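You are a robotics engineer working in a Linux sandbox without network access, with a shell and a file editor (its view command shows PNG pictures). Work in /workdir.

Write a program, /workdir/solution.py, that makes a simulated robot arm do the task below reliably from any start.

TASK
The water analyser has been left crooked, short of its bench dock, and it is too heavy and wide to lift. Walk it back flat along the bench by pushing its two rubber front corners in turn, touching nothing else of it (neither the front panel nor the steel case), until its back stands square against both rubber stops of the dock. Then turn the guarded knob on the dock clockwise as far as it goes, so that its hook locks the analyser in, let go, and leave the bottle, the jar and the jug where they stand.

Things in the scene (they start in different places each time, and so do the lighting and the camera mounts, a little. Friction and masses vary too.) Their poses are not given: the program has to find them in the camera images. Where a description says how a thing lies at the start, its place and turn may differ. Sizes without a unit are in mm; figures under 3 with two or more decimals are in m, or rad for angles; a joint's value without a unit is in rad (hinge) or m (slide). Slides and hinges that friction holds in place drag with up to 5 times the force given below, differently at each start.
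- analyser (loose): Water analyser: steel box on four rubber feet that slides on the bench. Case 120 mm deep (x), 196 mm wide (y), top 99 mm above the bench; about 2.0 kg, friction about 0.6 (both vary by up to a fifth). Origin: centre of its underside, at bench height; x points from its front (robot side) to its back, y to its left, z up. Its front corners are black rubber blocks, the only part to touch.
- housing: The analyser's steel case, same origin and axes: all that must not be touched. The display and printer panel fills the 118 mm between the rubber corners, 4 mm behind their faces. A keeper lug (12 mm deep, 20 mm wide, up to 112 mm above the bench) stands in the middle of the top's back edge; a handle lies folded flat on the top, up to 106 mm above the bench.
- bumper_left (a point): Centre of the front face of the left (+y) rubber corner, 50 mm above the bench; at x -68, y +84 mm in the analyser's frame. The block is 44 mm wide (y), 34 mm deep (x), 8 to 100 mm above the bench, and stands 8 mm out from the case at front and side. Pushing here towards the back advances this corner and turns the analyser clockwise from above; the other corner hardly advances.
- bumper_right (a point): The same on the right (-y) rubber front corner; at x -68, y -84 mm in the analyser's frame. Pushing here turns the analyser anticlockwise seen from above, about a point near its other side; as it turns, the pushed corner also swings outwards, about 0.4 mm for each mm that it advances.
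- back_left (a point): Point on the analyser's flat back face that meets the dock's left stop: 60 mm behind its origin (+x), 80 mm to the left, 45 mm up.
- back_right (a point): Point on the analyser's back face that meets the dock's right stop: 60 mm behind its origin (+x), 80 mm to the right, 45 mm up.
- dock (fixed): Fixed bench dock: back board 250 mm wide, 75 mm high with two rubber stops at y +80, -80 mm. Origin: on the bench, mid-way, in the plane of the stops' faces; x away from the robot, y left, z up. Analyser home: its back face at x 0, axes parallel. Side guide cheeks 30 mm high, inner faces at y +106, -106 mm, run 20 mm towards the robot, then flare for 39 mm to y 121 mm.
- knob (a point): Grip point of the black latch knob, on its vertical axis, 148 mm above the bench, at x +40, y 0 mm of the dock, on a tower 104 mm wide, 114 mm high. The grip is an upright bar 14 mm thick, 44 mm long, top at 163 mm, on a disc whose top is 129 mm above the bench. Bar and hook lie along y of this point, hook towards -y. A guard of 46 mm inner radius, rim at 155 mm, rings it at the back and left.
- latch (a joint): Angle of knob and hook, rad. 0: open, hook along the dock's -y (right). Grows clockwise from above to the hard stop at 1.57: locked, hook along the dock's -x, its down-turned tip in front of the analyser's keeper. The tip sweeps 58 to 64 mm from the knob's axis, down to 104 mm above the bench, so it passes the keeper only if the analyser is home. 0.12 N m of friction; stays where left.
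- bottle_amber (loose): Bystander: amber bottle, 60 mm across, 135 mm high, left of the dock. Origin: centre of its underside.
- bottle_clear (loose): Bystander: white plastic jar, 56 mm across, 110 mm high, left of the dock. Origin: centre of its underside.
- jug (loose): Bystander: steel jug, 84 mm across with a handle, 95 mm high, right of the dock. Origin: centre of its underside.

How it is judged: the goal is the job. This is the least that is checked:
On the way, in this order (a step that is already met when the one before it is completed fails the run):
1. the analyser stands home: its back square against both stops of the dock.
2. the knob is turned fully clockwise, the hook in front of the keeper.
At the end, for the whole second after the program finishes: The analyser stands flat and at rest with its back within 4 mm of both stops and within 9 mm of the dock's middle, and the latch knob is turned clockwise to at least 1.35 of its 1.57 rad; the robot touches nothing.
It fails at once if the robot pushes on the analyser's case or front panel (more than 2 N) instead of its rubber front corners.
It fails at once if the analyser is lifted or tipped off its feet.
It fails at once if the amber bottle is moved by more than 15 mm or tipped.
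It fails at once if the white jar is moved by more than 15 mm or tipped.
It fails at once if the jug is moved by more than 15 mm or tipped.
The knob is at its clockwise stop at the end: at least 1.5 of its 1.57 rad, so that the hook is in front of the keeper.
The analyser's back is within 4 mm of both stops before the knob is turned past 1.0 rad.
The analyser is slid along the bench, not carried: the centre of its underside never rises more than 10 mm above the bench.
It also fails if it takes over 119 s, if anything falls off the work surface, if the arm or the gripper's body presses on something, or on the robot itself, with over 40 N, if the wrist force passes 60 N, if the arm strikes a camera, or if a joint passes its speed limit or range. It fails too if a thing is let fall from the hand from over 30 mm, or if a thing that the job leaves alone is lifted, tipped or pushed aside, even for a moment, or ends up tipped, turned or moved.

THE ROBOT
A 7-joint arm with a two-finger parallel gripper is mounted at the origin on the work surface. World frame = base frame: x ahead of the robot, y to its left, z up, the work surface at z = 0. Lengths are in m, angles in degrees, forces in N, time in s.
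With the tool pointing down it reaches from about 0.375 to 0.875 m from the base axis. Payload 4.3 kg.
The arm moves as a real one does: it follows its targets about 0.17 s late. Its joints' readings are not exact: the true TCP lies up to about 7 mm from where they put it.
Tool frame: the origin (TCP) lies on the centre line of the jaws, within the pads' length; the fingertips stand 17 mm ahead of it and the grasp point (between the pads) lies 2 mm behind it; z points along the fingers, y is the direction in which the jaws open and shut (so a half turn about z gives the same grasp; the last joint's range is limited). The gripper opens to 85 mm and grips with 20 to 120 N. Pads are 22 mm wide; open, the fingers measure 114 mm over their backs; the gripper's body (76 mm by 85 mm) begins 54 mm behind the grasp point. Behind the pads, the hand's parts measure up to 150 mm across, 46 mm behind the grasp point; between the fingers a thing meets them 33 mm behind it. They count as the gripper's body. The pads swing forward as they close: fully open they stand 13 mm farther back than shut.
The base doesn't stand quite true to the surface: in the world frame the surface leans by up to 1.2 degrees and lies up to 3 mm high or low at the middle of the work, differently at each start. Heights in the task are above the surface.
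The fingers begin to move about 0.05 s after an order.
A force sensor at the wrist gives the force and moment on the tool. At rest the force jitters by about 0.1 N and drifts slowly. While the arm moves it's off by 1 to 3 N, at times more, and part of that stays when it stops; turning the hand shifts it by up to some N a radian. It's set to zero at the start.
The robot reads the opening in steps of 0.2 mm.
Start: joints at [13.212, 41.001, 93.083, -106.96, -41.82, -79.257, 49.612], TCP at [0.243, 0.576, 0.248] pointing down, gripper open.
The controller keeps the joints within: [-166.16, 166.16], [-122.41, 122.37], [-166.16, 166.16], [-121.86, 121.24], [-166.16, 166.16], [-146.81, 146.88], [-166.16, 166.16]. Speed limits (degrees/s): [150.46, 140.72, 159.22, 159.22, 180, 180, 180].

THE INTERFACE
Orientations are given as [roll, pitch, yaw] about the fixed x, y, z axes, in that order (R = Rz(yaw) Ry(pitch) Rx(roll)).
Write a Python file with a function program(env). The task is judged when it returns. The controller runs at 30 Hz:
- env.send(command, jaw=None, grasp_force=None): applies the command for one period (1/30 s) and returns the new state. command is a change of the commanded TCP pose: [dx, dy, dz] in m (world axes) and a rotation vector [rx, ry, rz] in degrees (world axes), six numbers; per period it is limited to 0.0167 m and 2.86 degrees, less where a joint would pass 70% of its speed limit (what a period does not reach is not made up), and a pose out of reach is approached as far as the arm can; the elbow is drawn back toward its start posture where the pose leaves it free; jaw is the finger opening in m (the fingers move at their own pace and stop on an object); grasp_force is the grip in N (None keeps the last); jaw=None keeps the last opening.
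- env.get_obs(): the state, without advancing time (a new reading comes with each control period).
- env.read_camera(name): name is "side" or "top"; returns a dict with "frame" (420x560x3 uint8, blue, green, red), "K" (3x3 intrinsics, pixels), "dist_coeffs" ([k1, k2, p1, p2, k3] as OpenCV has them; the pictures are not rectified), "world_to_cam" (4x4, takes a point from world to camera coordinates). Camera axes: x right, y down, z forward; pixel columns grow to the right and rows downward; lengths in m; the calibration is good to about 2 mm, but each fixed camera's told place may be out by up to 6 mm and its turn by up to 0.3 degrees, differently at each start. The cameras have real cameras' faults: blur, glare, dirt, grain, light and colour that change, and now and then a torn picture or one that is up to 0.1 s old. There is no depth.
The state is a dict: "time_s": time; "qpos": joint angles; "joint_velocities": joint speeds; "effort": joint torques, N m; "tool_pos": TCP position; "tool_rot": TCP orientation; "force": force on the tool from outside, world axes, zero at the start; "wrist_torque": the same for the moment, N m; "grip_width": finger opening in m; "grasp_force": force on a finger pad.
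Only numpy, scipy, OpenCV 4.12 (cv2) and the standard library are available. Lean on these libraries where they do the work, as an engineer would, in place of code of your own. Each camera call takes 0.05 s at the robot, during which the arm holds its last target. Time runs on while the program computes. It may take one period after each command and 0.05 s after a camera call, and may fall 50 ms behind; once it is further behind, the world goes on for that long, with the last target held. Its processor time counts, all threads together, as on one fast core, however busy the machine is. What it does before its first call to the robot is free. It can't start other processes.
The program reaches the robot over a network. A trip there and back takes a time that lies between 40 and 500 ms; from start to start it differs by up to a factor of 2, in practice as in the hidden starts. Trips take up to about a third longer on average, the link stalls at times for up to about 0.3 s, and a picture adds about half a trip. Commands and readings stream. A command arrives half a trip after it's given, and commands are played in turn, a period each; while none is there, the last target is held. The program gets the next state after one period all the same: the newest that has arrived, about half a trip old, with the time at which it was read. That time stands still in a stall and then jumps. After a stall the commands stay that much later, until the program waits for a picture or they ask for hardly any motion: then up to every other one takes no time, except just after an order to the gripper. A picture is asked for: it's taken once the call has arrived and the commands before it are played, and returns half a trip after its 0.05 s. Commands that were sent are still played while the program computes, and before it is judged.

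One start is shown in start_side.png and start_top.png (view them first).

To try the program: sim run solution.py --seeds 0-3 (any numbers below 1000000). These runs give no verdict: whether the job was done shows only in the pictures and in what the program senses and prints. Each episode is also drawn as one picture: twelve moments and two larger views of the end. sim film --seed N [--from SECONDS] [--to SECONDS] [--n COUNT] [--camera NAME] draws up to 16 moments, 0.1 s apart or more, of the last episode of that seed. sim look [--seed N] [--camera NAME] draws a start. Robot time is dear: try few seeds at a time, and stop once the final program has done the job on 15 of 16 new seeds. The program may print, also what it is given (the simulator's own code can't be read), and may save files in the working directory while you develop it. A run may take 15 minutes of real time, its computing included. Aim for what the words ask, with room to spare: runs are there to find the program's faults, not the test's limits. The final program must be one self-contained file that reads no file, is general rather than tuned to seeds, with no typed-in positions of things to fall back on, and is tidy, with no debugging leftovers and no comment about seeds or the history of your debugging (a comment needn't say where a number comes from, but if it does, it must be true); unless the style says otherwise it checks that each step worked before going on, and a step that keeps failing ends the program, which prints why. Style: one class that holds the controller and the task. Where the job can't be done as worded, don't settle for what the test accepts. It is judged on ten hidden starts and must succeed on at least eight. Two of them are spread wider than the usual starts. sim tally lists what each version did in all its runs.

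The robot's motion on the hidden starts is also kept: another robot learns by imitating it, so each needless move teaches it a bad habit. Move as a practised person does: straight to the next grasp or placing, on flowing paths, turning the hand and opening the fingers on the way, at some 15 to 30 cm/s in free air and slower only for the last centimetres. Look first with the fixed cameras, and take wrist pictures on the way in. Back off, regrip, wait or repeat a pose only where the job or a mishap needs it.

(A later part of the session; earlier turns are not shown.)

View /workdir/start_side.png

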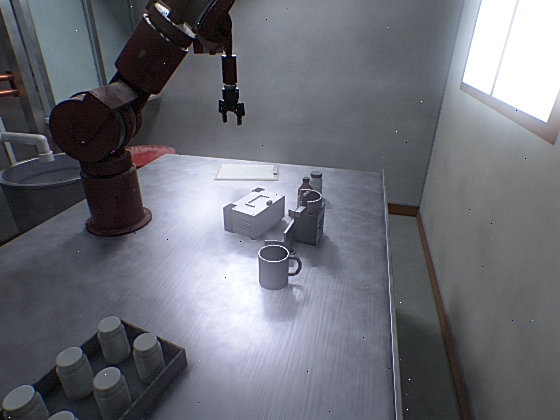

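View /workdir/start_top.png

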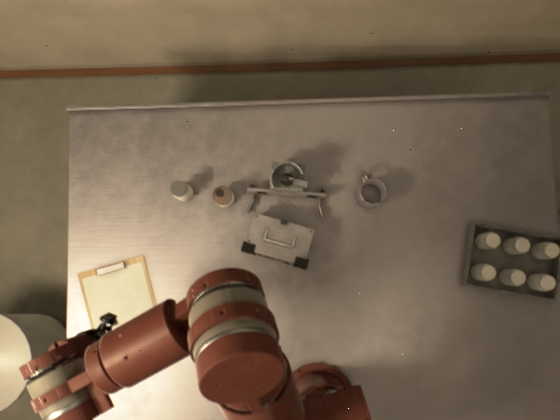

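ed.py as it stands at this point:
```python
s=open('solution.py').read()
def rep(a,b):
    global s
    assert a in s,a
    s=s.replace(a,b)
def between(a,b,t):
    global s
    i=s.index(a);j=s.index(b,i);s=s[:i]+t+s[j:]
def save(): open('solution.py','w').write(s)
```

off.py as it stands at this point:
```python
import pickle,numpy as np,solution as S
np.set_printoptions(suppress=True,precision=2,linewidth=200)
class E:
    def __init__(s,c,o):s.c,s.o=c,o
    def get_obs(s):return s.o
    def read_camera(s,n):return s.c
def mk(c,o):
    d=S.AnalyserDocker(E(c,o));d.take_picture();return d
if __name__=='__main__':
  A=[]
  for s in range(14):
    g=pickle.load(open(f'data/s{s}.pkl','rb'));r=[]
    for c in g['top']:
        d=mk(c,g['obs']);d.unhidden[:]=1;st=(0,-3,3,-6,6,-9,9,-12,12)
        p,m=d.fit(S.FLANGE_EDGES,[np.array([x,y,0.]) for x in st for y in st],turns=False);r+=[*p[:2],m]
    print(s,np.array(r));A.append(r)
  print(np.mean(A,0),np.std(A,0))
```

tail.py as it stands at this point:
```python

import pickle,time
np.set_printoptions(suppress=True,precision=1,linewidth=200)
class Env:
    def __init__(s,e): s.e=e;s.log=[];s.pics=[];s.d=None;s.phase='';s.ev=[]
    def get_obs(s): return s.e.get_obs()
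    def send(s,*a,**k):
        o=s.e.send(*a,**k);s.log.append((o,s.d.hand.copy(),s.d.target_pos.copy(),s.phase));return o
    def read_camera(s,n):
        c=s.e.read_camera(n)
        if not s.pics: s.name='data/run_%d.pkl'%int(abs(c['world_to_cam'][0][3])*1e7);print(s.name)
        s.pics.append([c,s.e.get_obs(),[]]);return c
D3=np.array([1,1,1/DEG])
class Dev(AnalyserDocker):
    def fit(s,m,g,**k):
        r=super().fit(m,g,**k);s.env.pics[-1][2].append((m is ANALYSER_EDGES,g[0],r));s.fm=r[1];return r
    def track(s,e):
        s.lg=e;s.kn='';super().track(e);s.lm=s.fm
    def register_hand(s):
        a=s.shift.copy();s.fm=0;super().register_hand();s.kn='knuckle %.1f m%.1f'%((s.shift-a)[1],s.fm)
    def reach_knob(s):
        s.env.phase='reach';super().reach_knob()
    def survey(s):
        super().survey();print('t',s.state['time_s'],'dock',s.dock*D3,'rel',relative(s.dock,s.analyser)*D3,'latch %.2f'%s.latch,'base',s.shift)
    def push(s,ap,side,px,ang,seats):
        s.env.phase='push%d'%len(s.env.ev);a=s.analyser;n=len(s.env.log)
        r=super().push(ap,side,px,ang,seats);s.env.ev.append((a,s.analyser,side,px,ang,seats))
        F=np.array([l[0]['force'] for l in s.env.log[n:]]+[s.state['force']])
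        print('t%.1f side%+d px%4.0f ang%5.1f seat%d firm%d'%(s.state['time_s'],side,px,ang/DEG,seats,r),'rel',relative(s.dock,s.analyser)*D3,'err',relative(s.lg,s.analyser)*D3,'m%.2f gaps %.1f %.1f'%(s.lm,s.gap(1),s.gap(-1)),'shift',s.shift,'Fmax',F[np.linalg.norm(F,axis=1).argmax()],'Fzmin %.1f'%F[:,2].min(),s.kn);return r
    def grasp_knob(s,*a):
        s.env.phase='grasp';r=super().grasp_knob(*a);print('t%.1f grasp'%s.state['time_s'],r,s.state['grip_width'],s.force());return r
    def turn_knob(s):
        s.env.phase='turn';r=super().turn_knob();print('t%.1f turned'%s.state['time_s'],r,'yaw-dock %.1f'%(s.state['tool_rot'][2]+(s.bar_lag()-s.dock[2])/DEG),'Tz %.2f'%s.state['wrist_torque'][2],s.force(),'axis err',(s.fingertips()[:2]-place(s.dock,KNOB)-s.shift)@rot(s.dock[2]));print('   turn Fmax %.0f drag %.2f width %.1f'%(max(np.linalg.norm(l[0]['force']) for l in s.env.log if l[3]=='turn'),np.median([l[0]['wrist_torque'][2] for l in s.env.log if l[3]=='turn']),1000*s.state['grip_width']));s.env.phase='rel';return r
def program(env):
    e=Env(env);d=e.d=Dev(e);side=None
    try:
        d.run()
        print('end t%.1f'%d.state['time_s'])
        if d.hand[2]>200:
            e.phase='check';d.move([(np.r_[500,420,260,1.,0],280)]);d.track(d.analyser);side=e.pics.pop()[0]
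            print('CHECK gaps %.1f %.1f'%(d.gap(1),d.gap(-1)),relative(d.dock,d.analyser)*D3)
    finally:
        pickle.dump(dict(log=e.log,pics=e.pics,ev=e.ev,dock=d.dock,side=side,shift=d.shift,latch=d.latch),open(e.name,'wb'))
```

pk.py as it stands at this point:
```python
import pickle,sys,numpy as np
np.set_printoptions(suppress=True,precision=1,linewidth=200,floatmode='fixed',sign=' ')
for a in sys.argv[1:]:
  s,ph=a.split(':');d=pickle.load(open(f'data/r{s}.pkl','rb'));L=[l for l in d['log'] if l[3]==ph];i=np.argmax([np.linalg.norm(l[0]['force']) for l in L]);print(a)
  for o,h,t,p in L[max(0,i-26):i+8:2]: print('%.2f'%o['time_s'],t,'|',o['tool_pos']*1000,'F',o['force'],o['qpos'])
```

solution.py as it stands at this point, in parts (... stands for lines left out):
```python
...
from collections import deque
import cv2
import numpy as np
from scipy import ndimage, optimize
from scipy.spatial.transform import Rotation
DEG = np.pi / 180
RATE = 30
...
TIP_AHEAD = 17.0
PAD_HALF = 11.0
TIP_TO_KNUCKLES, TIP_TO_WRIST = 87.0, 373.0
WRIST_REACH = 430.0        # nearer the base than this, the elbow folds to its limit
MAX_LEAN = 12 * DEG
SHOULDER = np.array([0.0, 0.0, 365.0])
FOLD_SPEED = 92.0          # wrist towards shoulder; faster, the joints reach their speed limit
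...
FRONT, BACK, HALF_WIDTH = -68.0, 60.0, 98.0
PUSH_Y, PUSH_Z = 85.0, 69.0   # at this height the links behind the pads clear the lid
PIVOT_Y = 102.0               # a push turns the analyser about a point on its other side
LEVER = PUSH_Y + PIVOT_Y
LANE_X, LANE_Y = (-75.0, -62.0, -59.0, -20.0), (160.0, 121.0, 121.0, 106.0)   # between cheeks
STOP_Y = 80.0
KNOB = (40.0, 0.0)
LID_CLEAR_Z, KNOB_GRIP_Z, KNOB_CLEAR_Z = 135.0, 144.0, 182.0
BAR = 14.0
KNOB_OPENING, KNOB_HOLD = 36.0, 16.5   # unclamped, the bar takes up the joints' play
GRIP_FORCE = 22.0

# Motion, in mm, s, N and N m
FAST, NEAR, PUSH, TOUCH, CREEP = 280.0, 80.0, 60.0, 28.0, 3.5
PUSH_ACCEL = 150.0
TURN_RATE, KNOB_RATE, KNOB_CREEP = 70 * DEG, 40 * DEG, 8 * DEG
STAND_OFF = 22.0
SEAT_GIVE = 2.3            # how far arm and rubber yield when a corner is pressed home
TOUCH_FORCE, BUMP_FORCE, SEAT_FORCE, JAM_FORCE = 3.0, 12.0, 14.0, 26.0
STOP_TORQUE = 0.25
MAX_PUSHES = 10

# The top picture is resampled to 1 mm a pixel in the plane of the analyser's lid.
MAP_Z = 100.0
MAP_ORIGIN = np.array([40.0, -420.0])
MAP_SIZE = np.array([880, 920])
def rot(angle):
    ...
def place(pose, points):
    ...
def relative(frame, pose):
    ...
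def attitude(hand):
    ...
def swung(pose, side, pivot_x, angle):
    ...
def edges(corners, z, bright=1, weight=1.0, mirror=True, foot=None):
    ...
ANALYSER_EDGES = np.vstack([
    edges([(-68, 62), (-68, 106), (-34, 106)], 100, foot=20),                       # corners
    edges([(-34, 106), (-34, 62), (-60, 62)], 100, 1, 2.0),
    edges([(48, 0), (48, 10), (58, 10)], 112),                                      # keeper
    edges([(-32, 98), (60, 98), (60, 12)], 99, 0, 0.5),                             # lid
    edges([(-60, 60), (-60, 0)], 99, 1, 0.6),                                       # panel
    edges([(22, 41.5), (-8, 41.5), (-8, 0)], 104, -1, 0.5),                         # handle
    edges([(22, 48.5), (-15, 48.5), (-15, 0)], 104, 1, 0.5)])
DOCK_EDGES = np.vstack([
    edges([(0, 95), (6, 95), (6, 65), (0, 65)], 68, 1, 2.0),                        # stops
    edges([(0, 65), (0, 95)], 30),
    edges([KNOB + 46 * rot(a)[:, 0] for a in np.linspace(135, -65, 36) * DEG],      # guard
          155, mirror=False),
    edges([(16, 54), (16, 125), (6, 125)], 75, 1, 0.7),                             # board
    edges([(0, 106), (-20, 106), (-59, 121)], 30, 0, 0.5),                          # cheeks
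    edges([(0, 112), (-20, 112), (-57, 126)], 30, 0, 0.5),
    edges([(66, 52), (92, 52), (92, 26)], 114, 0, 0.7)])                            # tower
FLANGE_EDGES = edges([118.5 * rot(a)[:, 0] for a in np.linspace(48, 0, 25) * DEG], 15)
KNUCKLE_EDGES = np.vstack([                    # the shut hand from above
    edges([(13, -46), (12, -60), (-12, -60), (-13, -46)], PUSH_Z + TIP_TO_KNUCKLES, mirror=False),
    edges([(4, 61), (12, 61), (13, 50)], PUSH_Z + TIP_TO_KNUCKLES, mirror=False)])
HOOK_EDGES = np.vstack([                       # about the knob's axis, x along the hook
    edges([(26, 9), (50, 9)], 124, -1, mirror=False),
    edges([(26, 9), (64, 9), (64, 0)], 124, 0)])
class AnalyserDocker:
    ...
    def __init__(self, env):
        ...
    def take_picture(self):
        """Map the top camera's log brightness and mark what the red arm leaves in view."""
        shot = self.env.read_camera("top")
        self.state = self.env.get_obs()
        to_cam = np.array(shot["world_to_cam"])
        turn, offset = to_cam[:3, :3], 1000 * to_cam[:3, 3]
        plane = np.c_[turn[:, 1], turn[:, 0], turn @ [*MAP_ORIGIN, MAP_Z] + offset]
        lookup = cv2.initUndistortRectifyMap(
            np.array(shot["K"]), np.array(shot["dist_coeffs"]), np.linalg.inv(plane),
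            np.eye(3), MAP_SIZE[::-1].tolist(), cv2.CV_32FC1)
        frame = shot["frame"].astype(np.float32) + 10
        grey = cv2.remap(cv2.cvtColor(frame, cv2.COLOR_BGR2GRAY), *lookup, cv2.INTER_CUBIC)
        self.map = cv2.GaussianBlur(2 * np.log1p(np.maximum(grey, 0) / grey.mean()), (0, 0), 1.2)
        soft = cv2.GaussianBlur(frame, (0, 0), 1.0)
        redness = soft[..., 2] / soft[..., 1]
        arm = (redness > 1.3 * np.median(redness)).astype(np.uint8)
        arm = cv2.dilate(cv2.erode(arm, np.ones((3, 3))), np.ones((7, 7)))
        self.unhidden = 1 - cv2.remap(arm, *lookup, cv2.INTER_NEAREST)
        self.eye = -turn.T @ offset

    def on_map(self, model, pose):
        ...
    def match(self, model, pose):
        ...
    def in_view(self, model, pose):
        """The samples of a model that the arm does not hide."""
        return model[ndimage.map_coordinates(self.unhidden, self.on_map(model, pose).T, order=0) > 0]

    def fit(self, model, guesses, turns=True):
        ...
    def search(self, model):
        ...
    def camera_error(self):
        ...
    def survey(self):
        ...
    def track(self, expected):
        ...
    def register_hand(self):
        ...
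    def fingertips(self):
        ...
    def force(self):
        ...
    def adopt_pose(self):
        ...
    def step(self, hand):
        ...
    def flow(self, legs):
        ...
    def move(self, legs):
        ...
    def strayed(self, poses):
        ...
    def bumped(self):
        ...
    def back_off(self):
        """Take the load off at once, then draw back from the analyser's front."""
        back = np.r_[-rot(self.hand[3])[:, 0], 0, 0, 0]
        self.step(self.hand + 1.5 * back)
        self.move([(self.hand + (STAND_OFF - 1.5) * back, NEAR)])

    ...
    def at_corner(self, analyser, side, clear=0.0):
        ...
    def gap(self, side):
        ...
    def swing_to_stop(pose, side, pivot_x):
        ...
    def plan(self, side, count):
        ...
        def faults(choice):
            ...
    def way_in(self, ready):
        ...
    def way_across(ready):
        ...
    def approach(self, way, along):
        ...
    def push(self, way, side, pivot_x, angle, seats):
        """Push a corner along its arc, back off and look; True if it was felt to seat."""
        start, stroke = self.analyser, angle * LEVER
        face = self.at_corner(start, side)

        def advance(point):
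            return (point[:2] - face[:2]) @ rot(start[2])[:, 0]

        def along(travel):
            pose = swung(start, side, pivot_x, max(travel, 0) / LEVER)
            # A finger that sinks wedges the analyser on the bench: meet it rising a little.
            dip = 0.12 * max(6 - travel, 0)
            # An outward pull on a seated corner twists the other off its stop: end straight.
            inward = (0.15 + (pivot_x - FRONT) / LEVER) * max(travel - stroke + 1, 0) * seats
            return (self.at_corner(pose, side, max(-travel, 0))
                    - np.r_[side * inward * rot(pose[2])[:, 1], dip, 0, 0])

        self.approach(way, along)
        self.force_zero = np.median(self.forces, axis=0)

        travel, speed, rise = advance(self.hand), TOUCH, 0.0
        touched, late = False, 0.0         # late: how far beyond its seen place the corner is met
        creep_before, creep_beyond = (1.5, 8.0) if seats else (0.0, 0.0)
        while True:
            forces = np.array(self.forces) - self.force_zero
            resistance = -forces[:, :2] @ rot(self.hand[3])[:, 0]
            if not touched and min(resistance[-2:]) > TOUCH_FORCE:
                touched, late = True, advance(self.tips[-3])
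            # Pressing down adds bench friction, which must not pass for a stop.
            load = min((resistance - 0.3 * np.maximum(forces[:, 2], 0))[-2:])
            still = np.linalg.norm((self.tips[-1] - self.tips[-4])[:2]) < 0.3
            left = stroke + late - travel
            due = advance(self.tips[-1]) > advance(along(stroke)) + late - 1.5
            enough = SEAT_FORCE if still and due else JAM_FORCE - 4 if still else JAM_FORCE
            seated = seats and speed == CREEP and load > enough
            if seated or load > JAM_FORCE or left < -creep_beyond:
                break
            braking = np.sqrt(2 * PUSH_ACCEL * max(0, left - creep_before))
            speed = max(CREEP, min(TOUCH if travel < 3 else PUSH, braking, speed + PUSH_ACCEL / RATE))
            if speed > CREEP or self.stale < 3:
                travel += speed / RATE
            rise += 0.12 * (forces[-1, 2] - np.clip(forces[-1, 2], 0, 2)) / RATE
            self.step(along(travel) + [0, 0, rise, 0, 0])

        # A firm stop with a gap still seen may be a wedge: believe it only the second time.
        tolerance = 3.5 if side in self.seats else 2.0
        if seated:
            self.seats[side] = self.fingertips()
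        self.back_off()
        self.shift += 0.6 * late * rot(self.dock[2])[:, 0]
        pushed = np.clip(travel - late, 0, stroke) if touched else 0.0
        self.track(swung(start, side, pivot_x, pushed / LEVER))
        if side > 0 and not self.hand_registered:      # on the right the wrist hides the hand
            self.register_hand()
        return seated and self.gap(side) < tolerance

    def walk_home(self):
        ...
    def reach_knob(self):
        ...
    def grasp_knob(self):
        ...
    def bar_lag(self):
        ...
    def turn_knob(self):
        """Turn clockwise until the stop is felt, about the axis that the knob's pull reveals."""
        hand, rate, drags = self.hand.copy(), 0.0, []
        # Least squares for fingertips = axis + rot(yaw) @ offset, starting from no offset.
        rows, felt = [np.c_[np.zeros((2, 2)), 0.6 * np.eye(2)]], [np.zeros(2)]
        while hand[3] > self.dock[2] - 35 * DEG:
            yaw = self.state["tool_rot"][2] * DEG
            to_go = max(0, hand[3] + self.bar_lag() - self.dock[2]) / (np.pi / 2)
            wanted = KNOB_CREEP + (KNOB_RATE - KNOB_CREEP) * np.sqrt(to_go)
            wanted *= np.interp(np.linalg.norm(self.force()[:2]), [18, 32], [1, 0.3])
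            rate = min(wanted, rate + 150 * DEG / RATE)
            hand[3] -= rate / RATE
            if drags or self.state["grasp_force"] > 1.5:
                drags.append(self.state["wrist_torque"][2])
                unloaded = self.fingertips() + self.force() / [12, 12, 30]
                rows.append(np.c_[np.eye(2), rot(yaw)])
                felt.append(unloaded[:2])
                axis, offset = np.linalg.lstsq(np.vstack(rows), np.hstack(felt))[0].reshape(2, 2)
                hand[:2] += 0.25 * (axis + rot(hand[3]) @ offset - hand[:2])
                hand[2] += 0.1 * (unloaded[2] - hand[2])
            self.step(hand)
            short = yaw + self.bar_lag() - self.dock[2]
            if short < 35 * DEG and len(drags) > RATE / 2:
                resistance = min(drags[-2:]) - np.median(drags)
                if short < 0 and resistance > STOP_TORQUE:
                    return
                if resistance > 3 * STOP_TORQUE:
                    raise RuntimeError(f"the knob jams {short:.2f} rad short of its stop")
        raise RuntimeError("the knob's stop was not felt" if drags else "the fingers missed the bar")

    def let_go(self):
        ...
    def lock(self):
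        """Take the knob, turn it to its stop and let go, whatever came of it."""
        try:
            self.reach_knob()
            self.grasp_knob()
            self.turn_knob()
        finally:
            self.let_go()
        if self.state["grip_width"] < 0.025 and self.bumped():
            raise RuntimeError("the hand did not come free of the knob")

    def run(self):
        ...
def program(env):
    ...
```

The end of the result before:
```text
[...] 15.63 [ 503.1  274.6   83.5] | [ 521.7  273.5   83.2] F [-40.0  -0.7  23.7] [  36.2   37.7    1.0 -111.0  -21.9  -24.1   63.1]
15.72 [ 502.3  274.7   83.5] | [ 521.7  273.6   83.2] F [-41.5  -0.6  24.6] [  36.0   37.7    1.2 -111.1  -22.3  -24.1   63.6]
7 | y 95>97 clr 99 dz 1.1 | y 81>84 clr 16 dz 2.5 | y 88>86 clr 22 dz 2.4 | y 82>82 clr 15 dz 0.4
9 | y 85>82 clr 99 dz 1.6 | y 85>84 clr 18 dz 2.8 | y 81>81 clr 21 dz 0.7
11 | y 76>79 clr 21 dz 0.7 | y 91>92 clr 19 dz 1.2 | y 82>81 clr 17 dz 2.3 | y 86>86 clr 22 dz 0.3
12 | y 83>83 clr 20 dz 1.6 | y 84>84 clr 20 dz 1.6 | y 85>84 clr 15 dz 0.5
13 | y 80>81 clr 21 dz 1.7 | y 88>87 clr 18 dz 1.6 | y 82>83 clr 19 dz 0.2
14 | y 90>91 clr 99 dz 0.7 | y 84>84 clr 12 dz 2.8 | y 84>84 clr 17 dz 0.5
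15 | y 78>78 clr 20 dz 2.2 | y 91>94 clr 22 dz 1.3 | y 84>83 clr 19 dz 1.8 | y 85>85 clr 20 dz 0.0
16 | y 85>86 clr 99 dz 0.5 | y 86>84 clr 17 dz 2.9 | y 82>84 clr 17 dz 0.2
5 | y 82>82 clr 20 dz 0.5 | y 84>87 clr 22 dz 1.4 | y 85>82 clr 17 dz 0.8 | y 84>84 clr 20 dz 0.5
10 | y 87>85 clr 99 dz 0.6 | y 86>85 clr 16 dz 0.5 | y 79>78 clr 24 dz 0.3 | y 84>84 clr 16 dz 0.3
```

```bash
cd /workdir; python3 - <<'E'
from ed import *
rep("SEAT_GIVE = 2.3","SEAT_GIVE = 2.6")
rep("self.hand + 1.5 * back","self.hand + 3 * back");rep("(STAND_OFF - 1.5)","(STAND_OFF - 3)")
rep("        arm = cv2.dilate(cv2.erode(arm, np.ones((3, 3))), np.ones((7, 7)))\n","        arm = cv2.dilate(cv2.erode(arm, np.ones((3, 3))), np.ones((7, 7)))\n        arm = cv2.morphologyEx(arm, cv2.MORPH_CLOSE, np.ones((1, 15)))     # the joints' grey rings\n")
between("    def track(","    def register_hand",'''    def track(self, expected, side):
        """Find the analyser again after a push on one side.

        If that corner is not seen where the finger left it, a second picture must agree.
        """
        corner = [FRONT, side * PUSH_Y]
        credible = [place(expected, corner)]
        for spread in (8, 12, 20, 20):
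            self.take_picture()
            seen = self.in_view(ANALYSER_EDGES, expected)
            if len(seen) < len(ANALYSER_EDGES) / 5:
                continue
            steps = range(-spread, spread + 1, 4)
            pose, match = self.fit(seen, [expected + [x, y, a * 0.008]
                                          for x in steps for y in steps for a in steps])
            if match < 0.7:
                continue
            if np.linalg.norm(place(pose, corner) - credible, axis=1).min() < 8:
                self.analyser = pose
                return
            credible.append(place(pose, corner))
        raise RuntimeError("the analyser is not to be seen where the push should have left it")

''')
rep("pushed / LEVER))","pushed / LEVER), side)")
rep('''            self.step(hand)
            short =''','''            elif first_yaw - yaw > 30 * DEG:
                raise RuntimeError("the fingers missed the knob's bar")
            self.step(hand)
            short =''')
rep("hand, rate, drags = self.hand.copy(), 0.0, []","hand, first_yaw, rate, drags = self.hand.copy(), self.hand[3], 0.0, []")
rep('''was not felt" if drags else "the fingers missed the bar")''','''was not felt")''')
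rep("0.025 and self.bumped()","0.025 or self.bumped()")
rep('''            speed = max(CREEP, min(TOUCH if travel < 3 else PUSH, braking, speed + PUSH_ACCEL / RATE))
''','''            cruise = TOUCH if travel < 3 else PUSH
            speed = max(CREEP, min(cruise, braking, speed + PUSH_ACCEL / RATE))
''')
rep('''        return model[ndimage.map_coordinates(self.unhidden, self.on_map(model, pose).T, order=0) > 0]''','''        at = self.on_map(model, pose)
        return model[ndimage.map_coordinates(self.unhidden, at.T, order=0) > 0]''')
save()
t=open('tail.py').read()
t=t.replace("def track(s,e):","def track(s,e,side=1):").replace("super().track(e)","super().track(e,side)").replace("print('end t%.1f'%d.state['time_s'])","print('end t%.1f'%d.state['time_s'],'extra pics',len(e.pics)-2-len(e.ev))").replace("500,420,260","400,520,260")
open('tail.py','w').write(t)
E
python3 - <<'E'
import pickle,numpy as np,solution as S,time
from off import mk
for s in (3,4,5,6,7,8,9,10,11,12,13,14,15,16):
    R=pickle.load(open(f'data/r{s}.pkl','rb'));out=[]
    for (c,o,f),ev in zip(R['pics'][-len(R['ev']):],R['ev']):
        m=mk(c,o);seen=m.in_view(S.ANALYSER_EDGES,ev[1]);st=range(-8,9,4)
        out.append('%.2f %.2f/%.2f'%(len(seen)/len(S.ANALYSER_EDGES),m.fit(seen,[ev[1]])[1],m.fit(seen,[ev[1]+[25+x,15+y,.15+a*.008] for x in st for y in st for a in st])[1]))
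    print(s,out)
rng=np.random.default_rng(0);res=[]
for k in range(150):
    m.dock=np.zeros(3);m.analyser=a0=np.array([-rng.uniform(110,160),rng.uniform(-20,20),rng.uniform(-.4,.4)])
    def room(p):
        c=S.place(p,[(60,98),(60,-98)]);return (np.interp(c[:,0],(-59.1,-59,-20),(200,121,106))-abs(c[:,1])).min()
    if room(a0)<2:continue
    sides=(1,-1);worst=99;n=0
    while max(m.gap(1),m.gap(-1))>1 and n<8:
        counts=(2,3,4) if min(m.gap(1),m.gap(-1))>12 else (2,)
        _,(sd,px,an,se)=min(m.plan(x,c) for x in sides for c in counts)
        worst=min(worst,*[room(S.swung(m.analyser,sd,px,an*f)) for f in np.linspace(0,1,30)]);m.analyser=S.swung(m.analyser,sd,px,an);sides=(-sd,);n+=1
    res.append([*a0,worst,n,m.analyser[1]])
res=np.array(res);print(len(res),res[res[:,3].argsort()[:8]],np.bincount(res[:,4].astype(int)),abs(res[:,5]).max())
E
```

```bash
cd /workdir; cat solution.py; awk 'length>100' solution.py
```

```text
3 ['0.73 1.41/1.41', '1.00 1.48/1.48', '0.88 1.53/1.53', '1.00 1.48/1.48']
4 ['1.00 1.55/1.55', '1.00 1.53/1.53', '1.00 1.53/1.53']
5 ['0.88 1.43/1.43', '1.00 1.46/1.46', '1.00 1.43/0.45', '1.00 1.42/0.47']
6 ['0.96 1.44/1.44', '1.00 1.36/0.70', '1.00 1.36/1.36']
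7 ['1.00 1.55/1.55', '1.00 1.45/1.45', '1.00 1.50/1.50', '1.00 1.40/1.40']
8 ['0.83 1.59/1.59', '0.97 1.60/1.60', '0.78 1.58/0.73']
9 ['1.00 1.42/1.42', '0.94 1.45/1.45', '1.00 1.45/1.45']
10 ['1.00 1.52/0.55', '1.00 1.45/1.45', '1.00 1.50/1.50', '0.97 1.45/1.45']
11 ['1.00 0.90/0.90', '1.00 1.27/1.27', '1.00 1.15/1.15', '1.00 1.22/1.22']
12 ['0.89 1.55/1.55', '1.00 1.51/1.51', '1.00 1.41/1.41']
13 ['0.98 1.39/1.39', '1.00 1.44/1.44', '1.00 1.44/1.44']
14 ['1.00 1.39/1.39', '0.88 1.43/1.43', '1.00 1.45/1.45']
15 ['0.99 1.43/1.43', '1.00 1.54/1.54', '1.00 1.42/1.42', '1.00 1.40/1.40']
16 ['1.00 1.50/0.52', '0.88 1.32/0.59', '1.00 1.42/0.49']
150 [[-117.44   18.91    0.31   -0.56    3.     -0.13]
 [-122.81  -17.09   -0.39   -0.32    2.     -0.48]
 [-114.74  -19.8    -0.14   -0.3     2.     -1.57]
 [-129.71   19.68    0.34    0.77    2.      1.35]
 [-119.15   18.52    0.24    0.85    2.      1.44]
 [-110.83   12.53    0.33    1.04    2.     -0.53]
 [-119.77   18.87    0.14    2.27    2.      1.61]
 [-114.2    13.31    0.23    2.96    2.      0.57]] [ 0  0 66 84] 1.7575330804444889
```

```text
"""Walk the water analyser into its dock by its rubber corners, then lock the latch.

Lengths are in mm and angles in rad, except at the robot's interface.
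A thing's pose is (x, y, yaw). The hand's pose is (x, y, z, yaw, lean) of the
middle of its shut fingertips; lean tips the fingers forward along the yaw.
A side is +1 for left and -1 for right.
"""
from collections import deque

import cv2
import numpy as np
from scipy import ndimage, optimize
from scipy.spatial.transform import Rotation

DEG = np.pi / 180
RATE = 30

# Hand
TIP_AHEAD = 17.0
PAD_HALF = 11.0
TIP_TO_KNUCKLES, TIP_TO_WRIST = 87.0, 373.0
WRIST_REACH = 430.0        # nearer the base than this, the elbow folds to its limit
MAX_LEAN = 12 * DEG
SHOULDER = np.array([0.0, 0.0, 365.0])
FOLD_SPEED = 92.0          # wrist towards shoulder; faster, the joints reach their speed limit

# Analyser and dock, each in its own frame
FRONT, BACK, HALF_WIDTH = -68.0, 60.0, 98.0
PUSH_Y, PUSH_Z = 85.0, 69.0   # at this height the links behind the pads clear the lid
PIVOT_Y = 102.0               # a push turns the analyser about a point on its other side
LEVER = PUSH_Y + PIVOT_Y
LANE_X, LANE_Y = (-75.0, -62.0, -59.0, -20.0), (160.0, 121.0, 121.0, 106.0)   # between cheeks
STOP_Y = 80.0
KNOB = (40.0, 0.0)
LID_CLEAR_Z, KNOB_GRIP_Z, KNOB_CLEAR_Z = 135.0, 144.0, 182.0
BAR = 14.0
KNOB_OPENING, KNOB_HOLD = 36.0, 16.5   # unclamped, the bar takes up the joints' play
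GRIP_FORCE = 22.0

# Motion, in mm, s, N and N m
FAST, NEAR, PUSH, TOUCH, CREEP = 280.0, 80.0, 60.0, 28.0, 3.5
PUSH_ACCEL = 150.0
TURN_RATE, KNOB_RATE, KNOB_CREEP = 70 * DEG, 40 * DEG, 8 * DEG
STAND_OFF = 22.0
SEAT_GIVE = 2.6            # how far arm and rubber yield when a corner is pressed home
TOUCH_FORCE, BUMP_FORCE, SEAT_FORCE, JAM_FORCE = 3.0, 12.0, 14.0, 26.0
STOP_TORQUE = 0.25
MAX_PUSHES = 10

# The top picture is resampled to 1 mm a pixel in the plane of the analyser's lid.
MAP_Z = 100.0
MAP_ORIGIN = np.array([40.0, -420.0])
MAP_SIZE = np.array([880, 920])


def rot(angle):
    c, s = np.cos(angle), np.sin(angle)
    return np.array([[c, -s], [s, c]])


def place(pose, points):
    """Points of a thing's frame, in the frame in which its pose is given."""
    return pose[:2] + np.asarray(points, float) @ rot(pose[2]).T


def relative(frame, pose):
    return np.r_[(pose[:2] - frame[:2]) @ rot(frame[2]), pose[2] - frame[2]]


def attitude(hand):
    return Rotation.from_euler("xyz", [np.pi, -hand[4], hand[3]])


def swung(pose, side, pivot_x, angle):
    """The analyser's pose after a push on one corner has turned it by an angle."""
    pivot = np.array([pivot_x, -side * PIVOT_Y])
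    yaw = pose[2] - side * angle
    return np.array([*(place(pose, pivot) - rot(yaw) @ pivot), yaw])


def edges(corners, z, bright=1, weight=1.0, mirror=True, foot=None):
    """Samples (x, y, z, normal x, normal y, bright, weight, foot) along a polyline.

    bright: 1 if the line's left is the brighter side, -1 if its right, 0 if either.
    foot: the height at which the edge shows when the camera sees the wall below it.
    """
    corners = np.array(corners, float)
    rows = []
    for a, b in zip(corners, corners[1:]):
        length = np.linalg.norm(b - a)
        count = max(1, round(length / 4))
        dx, dy = (b - a) / length
        rows += [[*(a + (b - a) * (i + 0.5) / count), z, -dy, dx, bright, weight, foot or z]
                 for i in range(count)]
    rows = np.array(rows)
    return np.vstack([rows, rows * [1, -1, 1, 1, -1, 1, 1, 1]]) if mirror else rows


ANALYSER_EDGES = np.vstack([
    edges([(-68, 62), (-68, 106), (-34, 106)], 100, foot=20),                       # corners
    edges([(-34, 106), (-34, 62), (-60, 62)], 100, 1, 2.0),
    edges([(48, 0), (48, 10), (58, 10)], 112),                                      # keeper
    edges([(-32, 98), (60, 98), (60, 12)], 99, 0, 0.5),                             # lid
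    edges([(-60, 60), (-60, 0)], 99, 1, 0.6),                                       # panel
    edges([(22, 41.5), (-8, 41.5), (-8, 0)], 104, -1, 0.5),                         # handle
    edges([(22, 48.5), (-15, 48.5), (-15, 0)], 104, 1, 0.5)])
DOCK_EDGES = np.vstack([
    edges([(0, 95), (6, 95), (6, 65), (0, 65)], 68, 1, 2.0),                        # stops
    edges([(0, 65), (0, 95)], 30),
    edges([KNOB + 46 * rot(a)[:, 0] for a in np.linspace(135, -65, 36) * DEG],      # guard
          155, mirror=False),
    edges([(16, 54), (16, 125), (6, 125)], 75, 1, 0.7),                             # board
    edges([(0, 106), (-20, 106), (-59, 121)], 30, 0, 0.5),                          # cheeks
    edges([(0, 112), (-20, 112), (-57, 126)], 30, 0, 0.5),
    edges([(66, 52), (92, 52), (92, 26)], 114, 0, 0.7)])                            # tower
FLANGE_EDGES = edges([118.5 * rot(a)[:, 0] for a in np.linspace(48, 0, 25) * DEG], 15)
KNUCKLE_EDGES = np.vstack([                    # the shut hand from above
    edges([(13, -46), (12, -60), (-12, -60), (-13, -46)], PUSH_Z + TIP_TO_KNUCKLES, mirror=False),
    edges([(4, 61), (12, 61), (13, 50)], PUSH_Z + TIP_TO_KNUCKLES, mirror=False)])
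HOOK_EDGES = np.vstack([                       # about the knob's axis, x along the hook
    edges([(26, 9), (50, 9)], 124, -1, mirror=False),
    edges([(26, 9), (64, 9), (64, 0)], 124, 0)])


class AnalyserDocker:
    """The arm's controller and the task."""

    def __init__(self, env):
        self.env = env
        self.state = env.get_obs()
        self.hand = self.target_pos = self.target_rot = None
        self.adopt_pose()
        self.jaw = 0.0
        self.forces, self.tips = deque(maxlen=6), deque(maxlen=6)   # the latest readings
        self.force_zero = np.zeros(3)
        self.stale = 0                # periods since the last new reading
        self.shift = np.zeros(2)      # from where the camera sees a thing to where it is felt
        self.hand_registered = False
        self.seats = {}               # side: where the fingertips were when it seated
        self.map = self.unhidden = self.eye = None
        self.analyser = self.dock = self.latch = None

    # Seeing

    def take_picture(self):
        """Map the top camera's log brightness and mark what the red arm leaves in view."""
        shot = self.env.read_camera("top")
        self.state = self.env.get_obs()
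        to_cam = np.array(shot["world_to_cam"])
        turn, offset = to_cam[:3, :3], 1000 * to_cam[:3, 3]
        plane = np.c_[turn[:, 1], turn[:, 0], turn @ [*MAP_ORIGIN, MAP_Z] + offset]
        lookup = cv2.initUndistortRectifyMap(
            np.array(shot["K"]), np.array(shot["dist_coeffs"]), np.linalg.inv(plane),
            np.eye(3), MAP_SIZE[::-1].tolist(), cv2.CV_32FC1)
        frame = shot["frame"].astype(np.float32) + 10
        grey = cv2.remap(cv2.cvtColor(frame, cv2.COLOR_BGR2GRAY), *lookup, cv2.INTER_CUBIC)
        self.map = cv2.GaussianBlur(2 * np.log1p(np.maximum(grey, 0) / grey.mean()), (0, 0), 1.2)
        soft = cv2.GaussianBlur(frame, (0, 0), 1.0)
        redness = soft[..., 2] / soft[..., 1]
        arm = (redness > 1.3 * np.median(redness)).astype(np.uint8)
        arm = cv2.dilate(cv2.erode(arm, np.ones((3, 3))), np.ones((7, 7)))
        arm = cv2.morphologyEx(arm, cv2.MORPH_CLOSE, np.ones((1, 15)))     # the joints' grey rings
        self.unhidden = 1 - cv2.remap(arm, *lookup, cv2.INTER_NEAREST)
        self.eye = -turn.T @ offset

    def on_map(self, model, pose):
        """Map row and column of a model's samples, allowing for their heights."""
        away = place(pose, model[:, :2]) - self.eye[:2]
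        facing = np.sum(away * (model[:, 3:5] @ rot(pose[2]).T), axis=1) < 0
        scale = (self.eye[2] - MAP_Z) / (self.eye[2] - np.where(facing, model[:, 7], model[:, 2]))
        return self.eye[:2] + away * scale[:, None] - MAP_ORIGIN

    def match(self, model, pose):
        """Mean contrast across a model's edges."""
        at, across = self.on_map(model, pose), 2 * model[:, 3:5] @ rot(pose[2]).T
        left, right = ndimage.map_coordinates(
            self.map, np.vstack([at + across, at - across]).T, order=1, mode="nearest"
        ).reshape(2, -1)
        step = np.where(model[:, 5] == 0, abs(left - right), model[:, 5] * (left - right))
        return np.arcsinh(step / 0.1) @ model[:, 6] / model[:, 6].sum()

    def in_view(self, model, pose):
        """The samples of a model that the arm does not hide."""
        at = self.on_map(model, pose)
        return model[ndimage.map_coordinates(self.unhidden, at.T, order=0) > 0]

    def fit(self, model, guesses, turns=True):
        """The best pose near any of the guesses, and its match."""
        unit = np.array([1, 1, 0.01 if turns else 0])
        options = {"initial_simplex": np.vstack([-np.ones(3), 2 * np.eye(3)]),
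                   "xatol": 0.1, "fatol": 1e-3, "maxfev": 120}
        fits = []
        for guess in sorted(guesses, key=lambda g: -self.match(model, g))[:3]:
            best = optimize.minimize(lambda d, g: -self.match(model, g + d * unit), np.zeros(3),
                                     args=(guess,), method="Nelder-Mead", options=options)
            fits.append((guess + best.x * unit, -best.fun))
        return max(fits, key=lambda f: f[1])

    def search(self, model):
        """Find a model anywhere on the map by correlating its edges with the gradient."""
        cell, half = 4, 40
        slope = np.dstack(np.gradient(cv2.GaussianBlur(self.map, (0, 0), 1.5)))[::cell, ::cell]
        size = np.linalg.norm(slope, axis=2, keepdims=True) + 1e-6
        slope = np.pad(slope / size * np.tanh(size / 0.04), ((half, half), (0, 0), (0, 0)))
        found = []
        for yaw in np.arange(-48, 49, 3) * DEG:
            at = self.on_map(model, np.r_[MAP_ORIGIN + MAP_SIZE / 2, yaw]) - MAP_SIZE / 2
            template = np.zeros((2 * half + 1, 2 * half + 1, 2), np.float32)
            np.add.at(template, tuple(np.rint(at / cell).astype(int).T + half),
                      model[:, 3:5] @ rot(yaw).T * model[:, 5:6] * model[:, 6:7])
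            _, peak, _, (col, row) = cv2.minMaxLoc(cv2.matchTemplate(slope, template, cv2.TM_CCORR))
            found.append((peak, *(MAP_ORIGIN + [row * cell, (col + half) * cell]), yaw))
        guesses = [np.array(f[1:]) for f in sorted(found, reverse=True)[:3]]
        seen = self.in_view(model, guesses[0])
        return self.fit(seen if len(seen) > len(model) / 3 else model, guesses)

    def camera_error(self):
        """How far from the origin the camera sees the robot's own base flange."""
        steps = range(-12, 13, 3)
        guesses = [np.array([x, y, 0.0]) for x in steps for y in steps]
        pose, match = self.fit(FLANGE_EDGES, guesses, turns=False)
        return pose[:2] if match > 0.5 and max(abs(pose)) < 17 else np.zeros(2)

    def survey(self):
        """Find the analyser, the dock and the latch's angle; two pictures must agree."""
        earlier = []
        for _ in range(6):
            self.take_picture()
            analyser, analyser_match = self.search(ANALYSER_EDGES)
            dock, dock_match = self.search(DOCK_EDGES)
            if min(analyser_match, dock_match) < 0.7:
                continue
            latch = max(np.arange(0, 0.31, 0.02), key=lambda a: self.match(
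                HOOK_EDGES, np.r_[place(dock, KNOB), dock[2] - np.pi / 2 - a]))
            found = np.r_[analyser, dock, latch, -self.camera_error()]
            for other in earlier:
                if np.all(abs(found - other)[:6] < [2.5, 2.5, 1.5 * DEG] * 2):
                    mean = (found + other) / 2
                    self.analyser, self.dock = mean[:3], mean[3:6]
                    self.latch, self.shift = mean[6], mean[7:]
                    return
            earlier.append(found)
        raise RuntimeError("the analyser and its dock were not found in the top camera")

    def track(self, expected, side):
        """Find the analyser again after a push on one side.

        If that corner is not seen where the finger left it, a second picture must agree.
        """
        corner = [FRONT, side * PUSH_Y]
        credible = [place(expected, corner)]
        for spread in (8, 12, 20, 20):
            self.take_picture()
            seen = self.in_view(ANALYSER_EDGES, expected)
            if len(seen) < len(ANALYSER_EDGES) / 5:
                continue
            steps = range(-spread, spread + 1, 4)
            pose, match = self.fit(seen, [expected + [x, y, a * 0.008]
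                                          for x in steps for y in steps for a in steps])
            if match < 0.7:
                continue
            if np.linalg.norm(place(pose, corner) - credible, axis=1).min() < 8:
                self.analyser = pose
                return
            credible.append(place(pose, corner))
        raise RuntimeError("the analyser is not to be seen where the push should have left it")

    def register_hand(self):
        """Correct the shift sideways from where the last picture shows the hand's knuckles."""
        turn = Rotation.from_euler("xyz", self.state["tool_rot"], degrees=True)
        middle = self.fingertips() - turn.apply([0, 0, TIP_TO_KNUCKLES])
        expected = np.r_[middle[:2] - self.shift, self.hand[3]]
        seen = self.in_view(KNUCKLE_EDGES, expected)
        if len(seen) < len(KNUCKLE_EDGES) / 2:
            return
        guesses = [np.r_[place(expected, [x, y]), expected[2]]
                   for x in range(-4, 15, 2) for y in range(-8, 9, 2)]
        pose, match = self.fit(seen, guesses, turns=False)
        aside = relative(expected, pose)[1]
        if match > 0.6 and abs(aside) < 10:
            self.shift -= aside * rot(expected[2])[:, 1]
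            self.hand_registered = True

    # Moving

    def fingertips(self):
        turn = Rotation.from_euler("xyz", self.state["tool_rot"], degrees=True)
        return 1000 * np.array(self.state["tool_pos"]) + turn.apply([0, 0, TIP_AHEAD])

    def force(self):
        return self.state["force"] - self.force_zero

    def adopt_pose(self):
        """Take the resting arm's pose as the one commanded."""
        _, pitch, yaw = np.radians(self.state["tool_rot"])
        self.target_pos = 1000 * np.array(self.state["tool_pos"])
        self.target_rot = Rotation.from_euler("xyz", self.state["tool_rot"], degrees=True)
        self.hand = np.r_[self.fingertips(), yaw, -pitch]

    def step(self, hand):
        """Command a hand pose for one period."""
        turn = attitude(hand)
        pos = hand[:3] - turn.apply([0, 0, TIP_AHEAD])
        command = np.r_[(pos - self.target_pos) / 1000,
                        (turn * self.target_rot.inv()).as_rotvec(degrees=True)]
        before = self.state["time_s"]
        self.state = self.env.send(command, jaw=self.jaw / 1000, grasp_force=GRIP_FORCE)
        self.hand, self.target_pos, self.target_rot = np.array(hand), pos, turn
        self.stale = 0 if self.state["time_s"] > before else self.stale + 1
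        if not self.stale:
            self.forces.append(np.array(self.state["force"]))
< truncated lines 312-316 >
        for pose, speed in legs:
            change = pose - poses[-1]
            times.append(times[-1] + max(np.linalg.norm(change[:3]) / speed,
                                         np.linalg.norm(change[3:]) / TURN_RATE, 1e-3))
            poses.append(pose)
        window = np.hanning(13)[1:-1]
        ticks = np.arange(2 - len(window), times[-1] * RATE + len(window)) / RATE
        return np.column_stack([
            np.convolve(np.interp(ticks, times, track), window / window.sum(), "valid")
            for track in np.transpose(poses)])

    def move(self, legs):
        for pose in self.flow(legs):
            self.step(pose)

    def strayed(self, poses):
        """How far the hand is from a path; the controller drops motion that it can't make."""
        now = np.r_[self.fingertips(), self.state["tool_rot"][2] * DEG]
        return np.linalg.norm((np.array(poses)[:, :4] - now) * [1, 1, 1, 150], axis=1).min()

    def bumped(self):
        return len(self.forces) > 2 and all(
            np.linalg.norm(f - self.force_zero) > BUMP_FORCE for f in list(self.forces)[-3:])

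    def back_off(self):
        """Take the load off at once, then draw back from the analyser's front."""
        back = np.r_[-rot(self.hand[3])[:, 0], 0, 0, 0]
        self.step(self.hand + 3 * back)
        self.move([(self.hand + (STAND_OFF - 3) * back, NEAR)])

    # Walking the analyser

    def at_corner(self, analyser, side, clear=0.0):
        """The hand's pose square to a rubber corner, leaning as far as the reach allows."""
        tip = place(analyser, [FRONT - PAD_HALF - clear, side * PUSH_Y]) + self.shift
        lean = np.clip((np.linalg.norm(tip) - WRIST_REACH) / TIP_TO_WRIST, 0, MAX_LEAN)
        return np.r_[tip, PUSH_Z - PAD_HALF * np.sin(lean), analyser[2], lean]

    def gap(self, side):
        """How far the analyser's back is from a stop."""
        return -place(relative(self.dock, self.analyser), [BACK, side * STOP_Y])[0]

    @staticmethod
    def swing_to_stop(pose, side, pivot_x):
        """The turn that brings the back corner on the pushed side up to its stop."""
        pivot = place(pose, [pivot_x, -side * PIVOT_Y])
        arm = place(pose, [BACK, side * HALF_WIDTH]) - pivot
        end = np.arcsin(np.clip(-pivot[0] / np.hypot(*arm), -1, 1))
        return max(0.0, end - np.arctan2(arm[0], side * arm[1]))

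    def plan(self, side, count):
        """Plan pushes in turn, the last two up to the stops, that pass between the cheeks.

        Returns the plan's cost and its first push: side, pivot, turn, whether it seats.
        """
        start = relative(self.dock, self.analyser)
        free = count - 2

        def faults(choice):
            pose, pushed, out = start, side, []
            for i, pivot_x in enumerate(choice[:count]):
                share = choice[count + i] if i < free else 1.0
                angle = share * self.swing_to_stop(pose, pushed, pivot_x)
                path = [swung(pose, pushed, pivot_x, angle * f) for f in (0.33, 0.67, 1)]
                corners = np.vstack([place(p, [(BACK, HALF_WIDTH), (BACK, -HALF_WIDTH)])
                                     for p in path])
                room = np.interp(corners[:, 0], LANE_X, LANE_Y) - abs(corners[:, 1])
                pose, pushed = path[-1], -pushed
                out += [*np.maximum(0, 6 - room) / 2, pivot_x / 35, pose[1] / 6,
                        pose[2] / (15 * DEG), max(0, abs(pose[2]) - 14 * DEG) / DEG]
            return [*out, pose[1] / 3]

        # About a pivot far forward, a corner that is on its rubber stop drags and wedges.
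        foremost = [-55 if self.gap(-side) > 3 else 0] + [-55] * free + [-10]
        best = optimize.least_squares(
            faults, [1.0] * count + [0.5] * free, x_scale=[30] * count + [0.3] * free,
            bounds=(foremost + [0.2] * free, [40] * count + [0.85] * free),
            ftol=1e-2, max_nfev=12)
        pivot_x = best.x[0]
        angle = self.swing_to_stop(start, side, pivot_x) * (best.x[count] if free else 1.0)
        return best.cost + 4 * count, (side, pivot_x, angle, not free)

    def way_in(self, ready):
        """Legs from the start round the robot's base and down to a pose before a corner."""
        above = np.r_[ready[:2] + rot(ready[3]) @ [-4, 35], LID_CLEAR_Z, ready[3:]]
        ends = np.array([self.hand, above])
        ends[:, :2] = np.c_[np.hypot(ends[:, 0], ends[:, 1]), np.arctan2(ends[:, 1], ends[:, 0])]
        arc = np.array([np.r_[p[0] * rot(p[1])[:, 0], p[2:]] for p in np.linspace(*ends, 12)])
        reach = [np.linalg.norm(p[:3] - attitude(p).apply([0, 0, TIP_TO_WRIST]) - SHOULDER)
                 for p in arc]
        length = np.linalg.norm(np.diff(arc[:, :3], axis=0), axis=1).sum()
        speed = min(FAST, FOLD_SPEED * length / np.ptp(reach))
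        return [(pose, speed) for pose in arc[1:]] + [(ready, 0.6 * FAST)]

    @staticmethod
    def way_across(ready):
        """The leg along the front panel, well clear of it, to the other corner."""
        return [(ready, FAST)]

    def approach(self, way, along):
        """Come up to a corner along a push's path, and return still moving, just short of it."""
        face = along(0)
        for _ in range(3):
            poses = self.flow(way(along(-STAND_OFF)) + [(along(-11), NEAR), (face, TOUCH)])
            for tick, pose in enumerate(poses):
                self.step(pose)
                if tick > RATE / 2 and self.bumped():
                    self.back_off()
                    raise RuntimeError("the hand met something on its way to a corner")
                if np.linalg.norm(pose[:3] - face[:3]) < 7:
                    break
            if self.strayed(poses) < 10:
                return
            for _ in range(RATE):
                self.step(self.hand)
            self.adopt_pose()
            way = self.way_across
        raise RuntimeError("the arm can't reach the analyser's corner")

    def push(self, way, side, pivot_x, angle, seats):
        """Push a corner along its arc, back off and look; True if it was felt to seat."""
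        start, stroke = self.analyser, angle * LEVER
        face = self.at_corner(start, side)

        def advance(point):
            return (point[:2] - face[:2]) @ rot(start[2])[:, 0]

        def along(travel):
            pose = swung(start, side, pivot_x, max(travel, 0) / LEVER)
            # A finger that sinks wedges the analyser on the bench: meet it rising a little.
            dip = 0.12 * max(6 - travel, 0)
            # An outward pull on a seated corner twists the other off its stop: end straight.
            inward = (0.15 + (pivot_x - FRONT) / LEVER) * max(travel - stroke + 1, 0) * seats
            return (self.at_corner(pose, side, max(-travel, 0))
                    - np.r_[side * inward * rot(pose[2])[:, 1], dip, 0, 0])

        self.approach(way, along)
        self.force_zero = np.median(self.forces, axis=0)

        travel, speed, rise = advance(self.hand), TOUCH, 0.0
        touched, late = False, 0.0         # late: how far beyond its seen place the corner is met
        creep_before, creep_beyond = (1.5, 8.0) if seats else (0.0, 0.0)
        while True:
            forces = np.array(self.forces) - self.force_zero
            resistance = -forces[:, :2] @ rot(self.hand[3])[:, 0]
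            if not touched and min(resistance[-2:]) > TOUCH_FORCE:
                touched, late = True, advance(self.tips[-3])
            # Pressing down adds bench friction, which must not pass for a stop.
            load = min((resistance - 0.3 * np.maximum(forces[:, 2], 0))[-2:])
            still = np.linalg.norm((self.tips[-1] - self.tips[-4])[:2]) < 0.3
            left = stroke + late - travel
            due = advance(self.tips[-1]) > advance(along(stroke)) + late - 1.5
            enough = SEAT_FORCE if still and due else JAM_FORCE - 4 if still else JAM_FORCE
            seated = seats and speed == CREEP and load > enough
            if seated or load > JAM_FORCE or left < -creep_beyond:
                break
            braking = np.sqrt(2 * PUSH_ACCEL * max(0, left - creep_before))
            cruise = TOUCH if travel < 3 else PUSH
            speed = max(CREEP, min(cruise, braking, speed + PUSH_ACCEL / RATE))
            if speed > CREEP or self.stale < 3:
                travel += speed / RATE
            rise += 0.12 * (forces[-1, 2] - np.clip(forces[-1, 2], 0, 2)) / RATE
            self.step(along(travel) + [0, 0, rise, 0, 0])

        # A firm stop with a gap still seen may be a wedge: believe it only the second time.
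        tolerance = 3.5 if side in self.seats else 2.0
        if seated:
            self.seats[side] = self.fingertips()
        self.back_off()
        self.shift += 0.6 * late * rot(self.dock[2])[:, 0]
        pushed = np.clip(travel - late, 0, stroke) if touched else 0.0
        self.track(swung(start, side, pivot_x, pushed / LEVER), side)
        if side > 0 and not self.hand_registered:      # on the right the wrist hides the hand
            self.register_hand()
        return seated and self.gap(side) < tolerance

    def walk_home(self):
        """Push the corners in turn until the back stands against both stops."""
        sides, way, other_seated = (1, -1), self.way_in, False
        for _ in range(MAX_PUSHES):
            counts = (2, 3, 4) if min(self.gap(1), self.gap(-1)) > 12 else (2,)
            _, (side, pivot_x, angle, seats) = min(
                self.plan(side, count) for side in sides for count in counts)
            if seats and self.gap(-side) > 16:
                # Stop just short, so that this corner needn't scrape along its rubber stop.
                angle, seats = max(0, angle - 2 / LEVER), False
            other_gap = self.gap(-side)
            seated = self.push(way, side, pivot_x, angle, seats)
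            if seated and other_seated and self.gap(-side) < other_gap + 1.5:
                return
            sides, way, other_seated = (-side,), self.way_across, seated
        raise RuntimeError(f"the analyser is not home after {MAX_PUSHES} pushes")

    # Locking the latch

    def reach_knob(self):
        """Arch over the analyser and down round the bar, turning and opening on the way."""
        felt = np.mean([relative(self.dock, tip - np.r_[self.shift, 0])[0]
                        for tip in self.seats.values()])
        stops_x = felt - SEAT_GIVE + PAD_HALF - FRONT + BACK
        axis = place(self.dock, [stops_x + KNOB[0], KNOB[1]]) + self.shift
        over = np.r_[axis, KNOB_CLEAR_Z, self.dock[2] + np.pi / 2 - self.latch, 0]
        up = np.r_[self.hand[:2], LID_CLEAR_Z, self.hand[3:]]
        crest = (up + over) / 2
        crest[2] = KNOB_CLEAR_Z + 12
        down = np.r_[axis, KNOB_GRIP_Z, over[3:]]
        for pose in self.flow([(up, FAST), (crest, FAST), (over, FAST), (down, PUSH)]):
            if pose[2] > LID_CLEAR_Z:
                self.jaw = KNOB_OPENING
                if self.bumped():
                    raise RuntimeError("the hand met something on its way to the knob")
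            self.step(pose)

    def grasp_knob(self):
        """Close gently on the bar, centring the hand if one finger touches early."""
        self.force_zero = np.median(self.forces, axis=0)
        across = rot(self.hand[3])[:, 1]
        centre, centred = self.hand.copy(), False
        while self.jaw > KNOB_HOLD:
            self.jaw = max(KNOB_HOLD, self.jaw - (45 if self.jaw > 26 else 16) / RATE)
            pull = self.force()[:2] @ across
            if not centred and abs(pull) > TOUCH_FORCE:
                slack = min(500 * self.state["grip_width"] - KNOB_HOLD / 2, 6)
                centre[:2], centred = self.fingertips()[:2] + np.sign(pull) * slack * across, True
            self.step(self.hand + 0.3 * (centre - self.hand))

    def bar_lag(self):
        """The angle by which the bar trails the hand that turns it between its pads."""
        width = max(1000 * self.state["grip_width"], BAR)
        return np.arccos(BAR / np.hypot(width, 2 * PAD_HALF)) - np.arctan2(2 * PAD_HALF, width)

    def turn_knob(self):
        """Turn clockwise until the stop is felt, about the axis that the knob's pull reveals."""
        hand, first_yaw, rate, drags = self.hand.copy(), self.hand[3], 0.0, []
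        # Least squares for fingertips = axis + rot(yaw) @ offset, starting from no offset.
        rows, felt = [np.c_[np.zeros((2, 2)), 0.6 * np.eye(2)]], [np.zeros(2)]
        while hand[3] > self.dock[2] - 35 * DEG:
            yaw = self.state["tool_rot"][2] * DEG
            to_go = max(0, hand[3] + self.bar_lag() - self.dock[2]) / (np.pi / 2)
            wanted = KNOB_CREEP + (KNOB_RATE - KNOB_CREEP) * np.sqrt(to_go)
            wanted *= np.interp(np.linalg.norm(self.force()[:2]), [18, 32], [1, 0.3])
            rate = min(wanted, rate + 150 * DEG / RATE)
            hand[3] -= rate / RATE
            if drags or self.state["grasp_force"] > 1.5:
                drags.append(self.state["wrist_torque"][2])
                unloaded = self.fingertips() + self.force() / [12, 12, 30]
                rows.append(np.c_[np.eye(2), rot(yaw)])
                felt.append(unloaded[:2])
                axis, offset = np.linalg.lstsq(np.vstack(rows), np.hstack(felt))[0].reshape(2, 2)
                hand[:2] += 0.25 * (axis + rot(hand[3]) @ offset - hand[:2])
                hand[2] += 0.1 * (unloaded[2] - hand[2])
            elif first_yaw - yaw > 30 * DEG:
                raise RuntimeError("the fingers missed the knob's bar")
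            self.step(hand)
            short = yaw + self.bar_lag() - self.dock[2]
            if short < 35 * DEG and len(drags) > RATE / 2:
                resistance = min(drags[-2:]) - np.median(drags)
                if short < 0 and resistance > STOP_TORQUE:
                    return
                if resistance > 3 * STOP_TORQUE:
                    raise RuntimeError(f"the knob jams {short:.2f} rad short of its stop")
        raise RuntimeError("the knob's stop was not felt")

    def let_go(self):
        """Open the fingers and rise out of the guard."""
        self.jaw = KNOB_OPENING
        for _ in range(6):
            self.step(self.hand)
        self.move([(self.hand + [0, 0, 25, 0, 0], NEAR), (self.hand + [0, 0, 75, 0, 0], FAST)])

    def lock(self):
        """Take the knob, turn it to its stop and let go, whatever came of it."""
        try:
            self.reach_knob()
            self.grasp_knob()
            self.turn_knob()
        finally:
            self.let_go()
        if self.state["grip_width"] < 0.025 or self.bumped():
            raise RuntimeError("the hand did not come free of the knob")

    def run(self):
        try:
            self.survey()
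            self.walk_home()
            self.lock()
        except RuntimeError as why:
            print(f"Stopped: {why}.")
        else:
            print("The analyser is home and the latch is at its stop.")


def program(env):
    AnalyserDocker(env).run()
```

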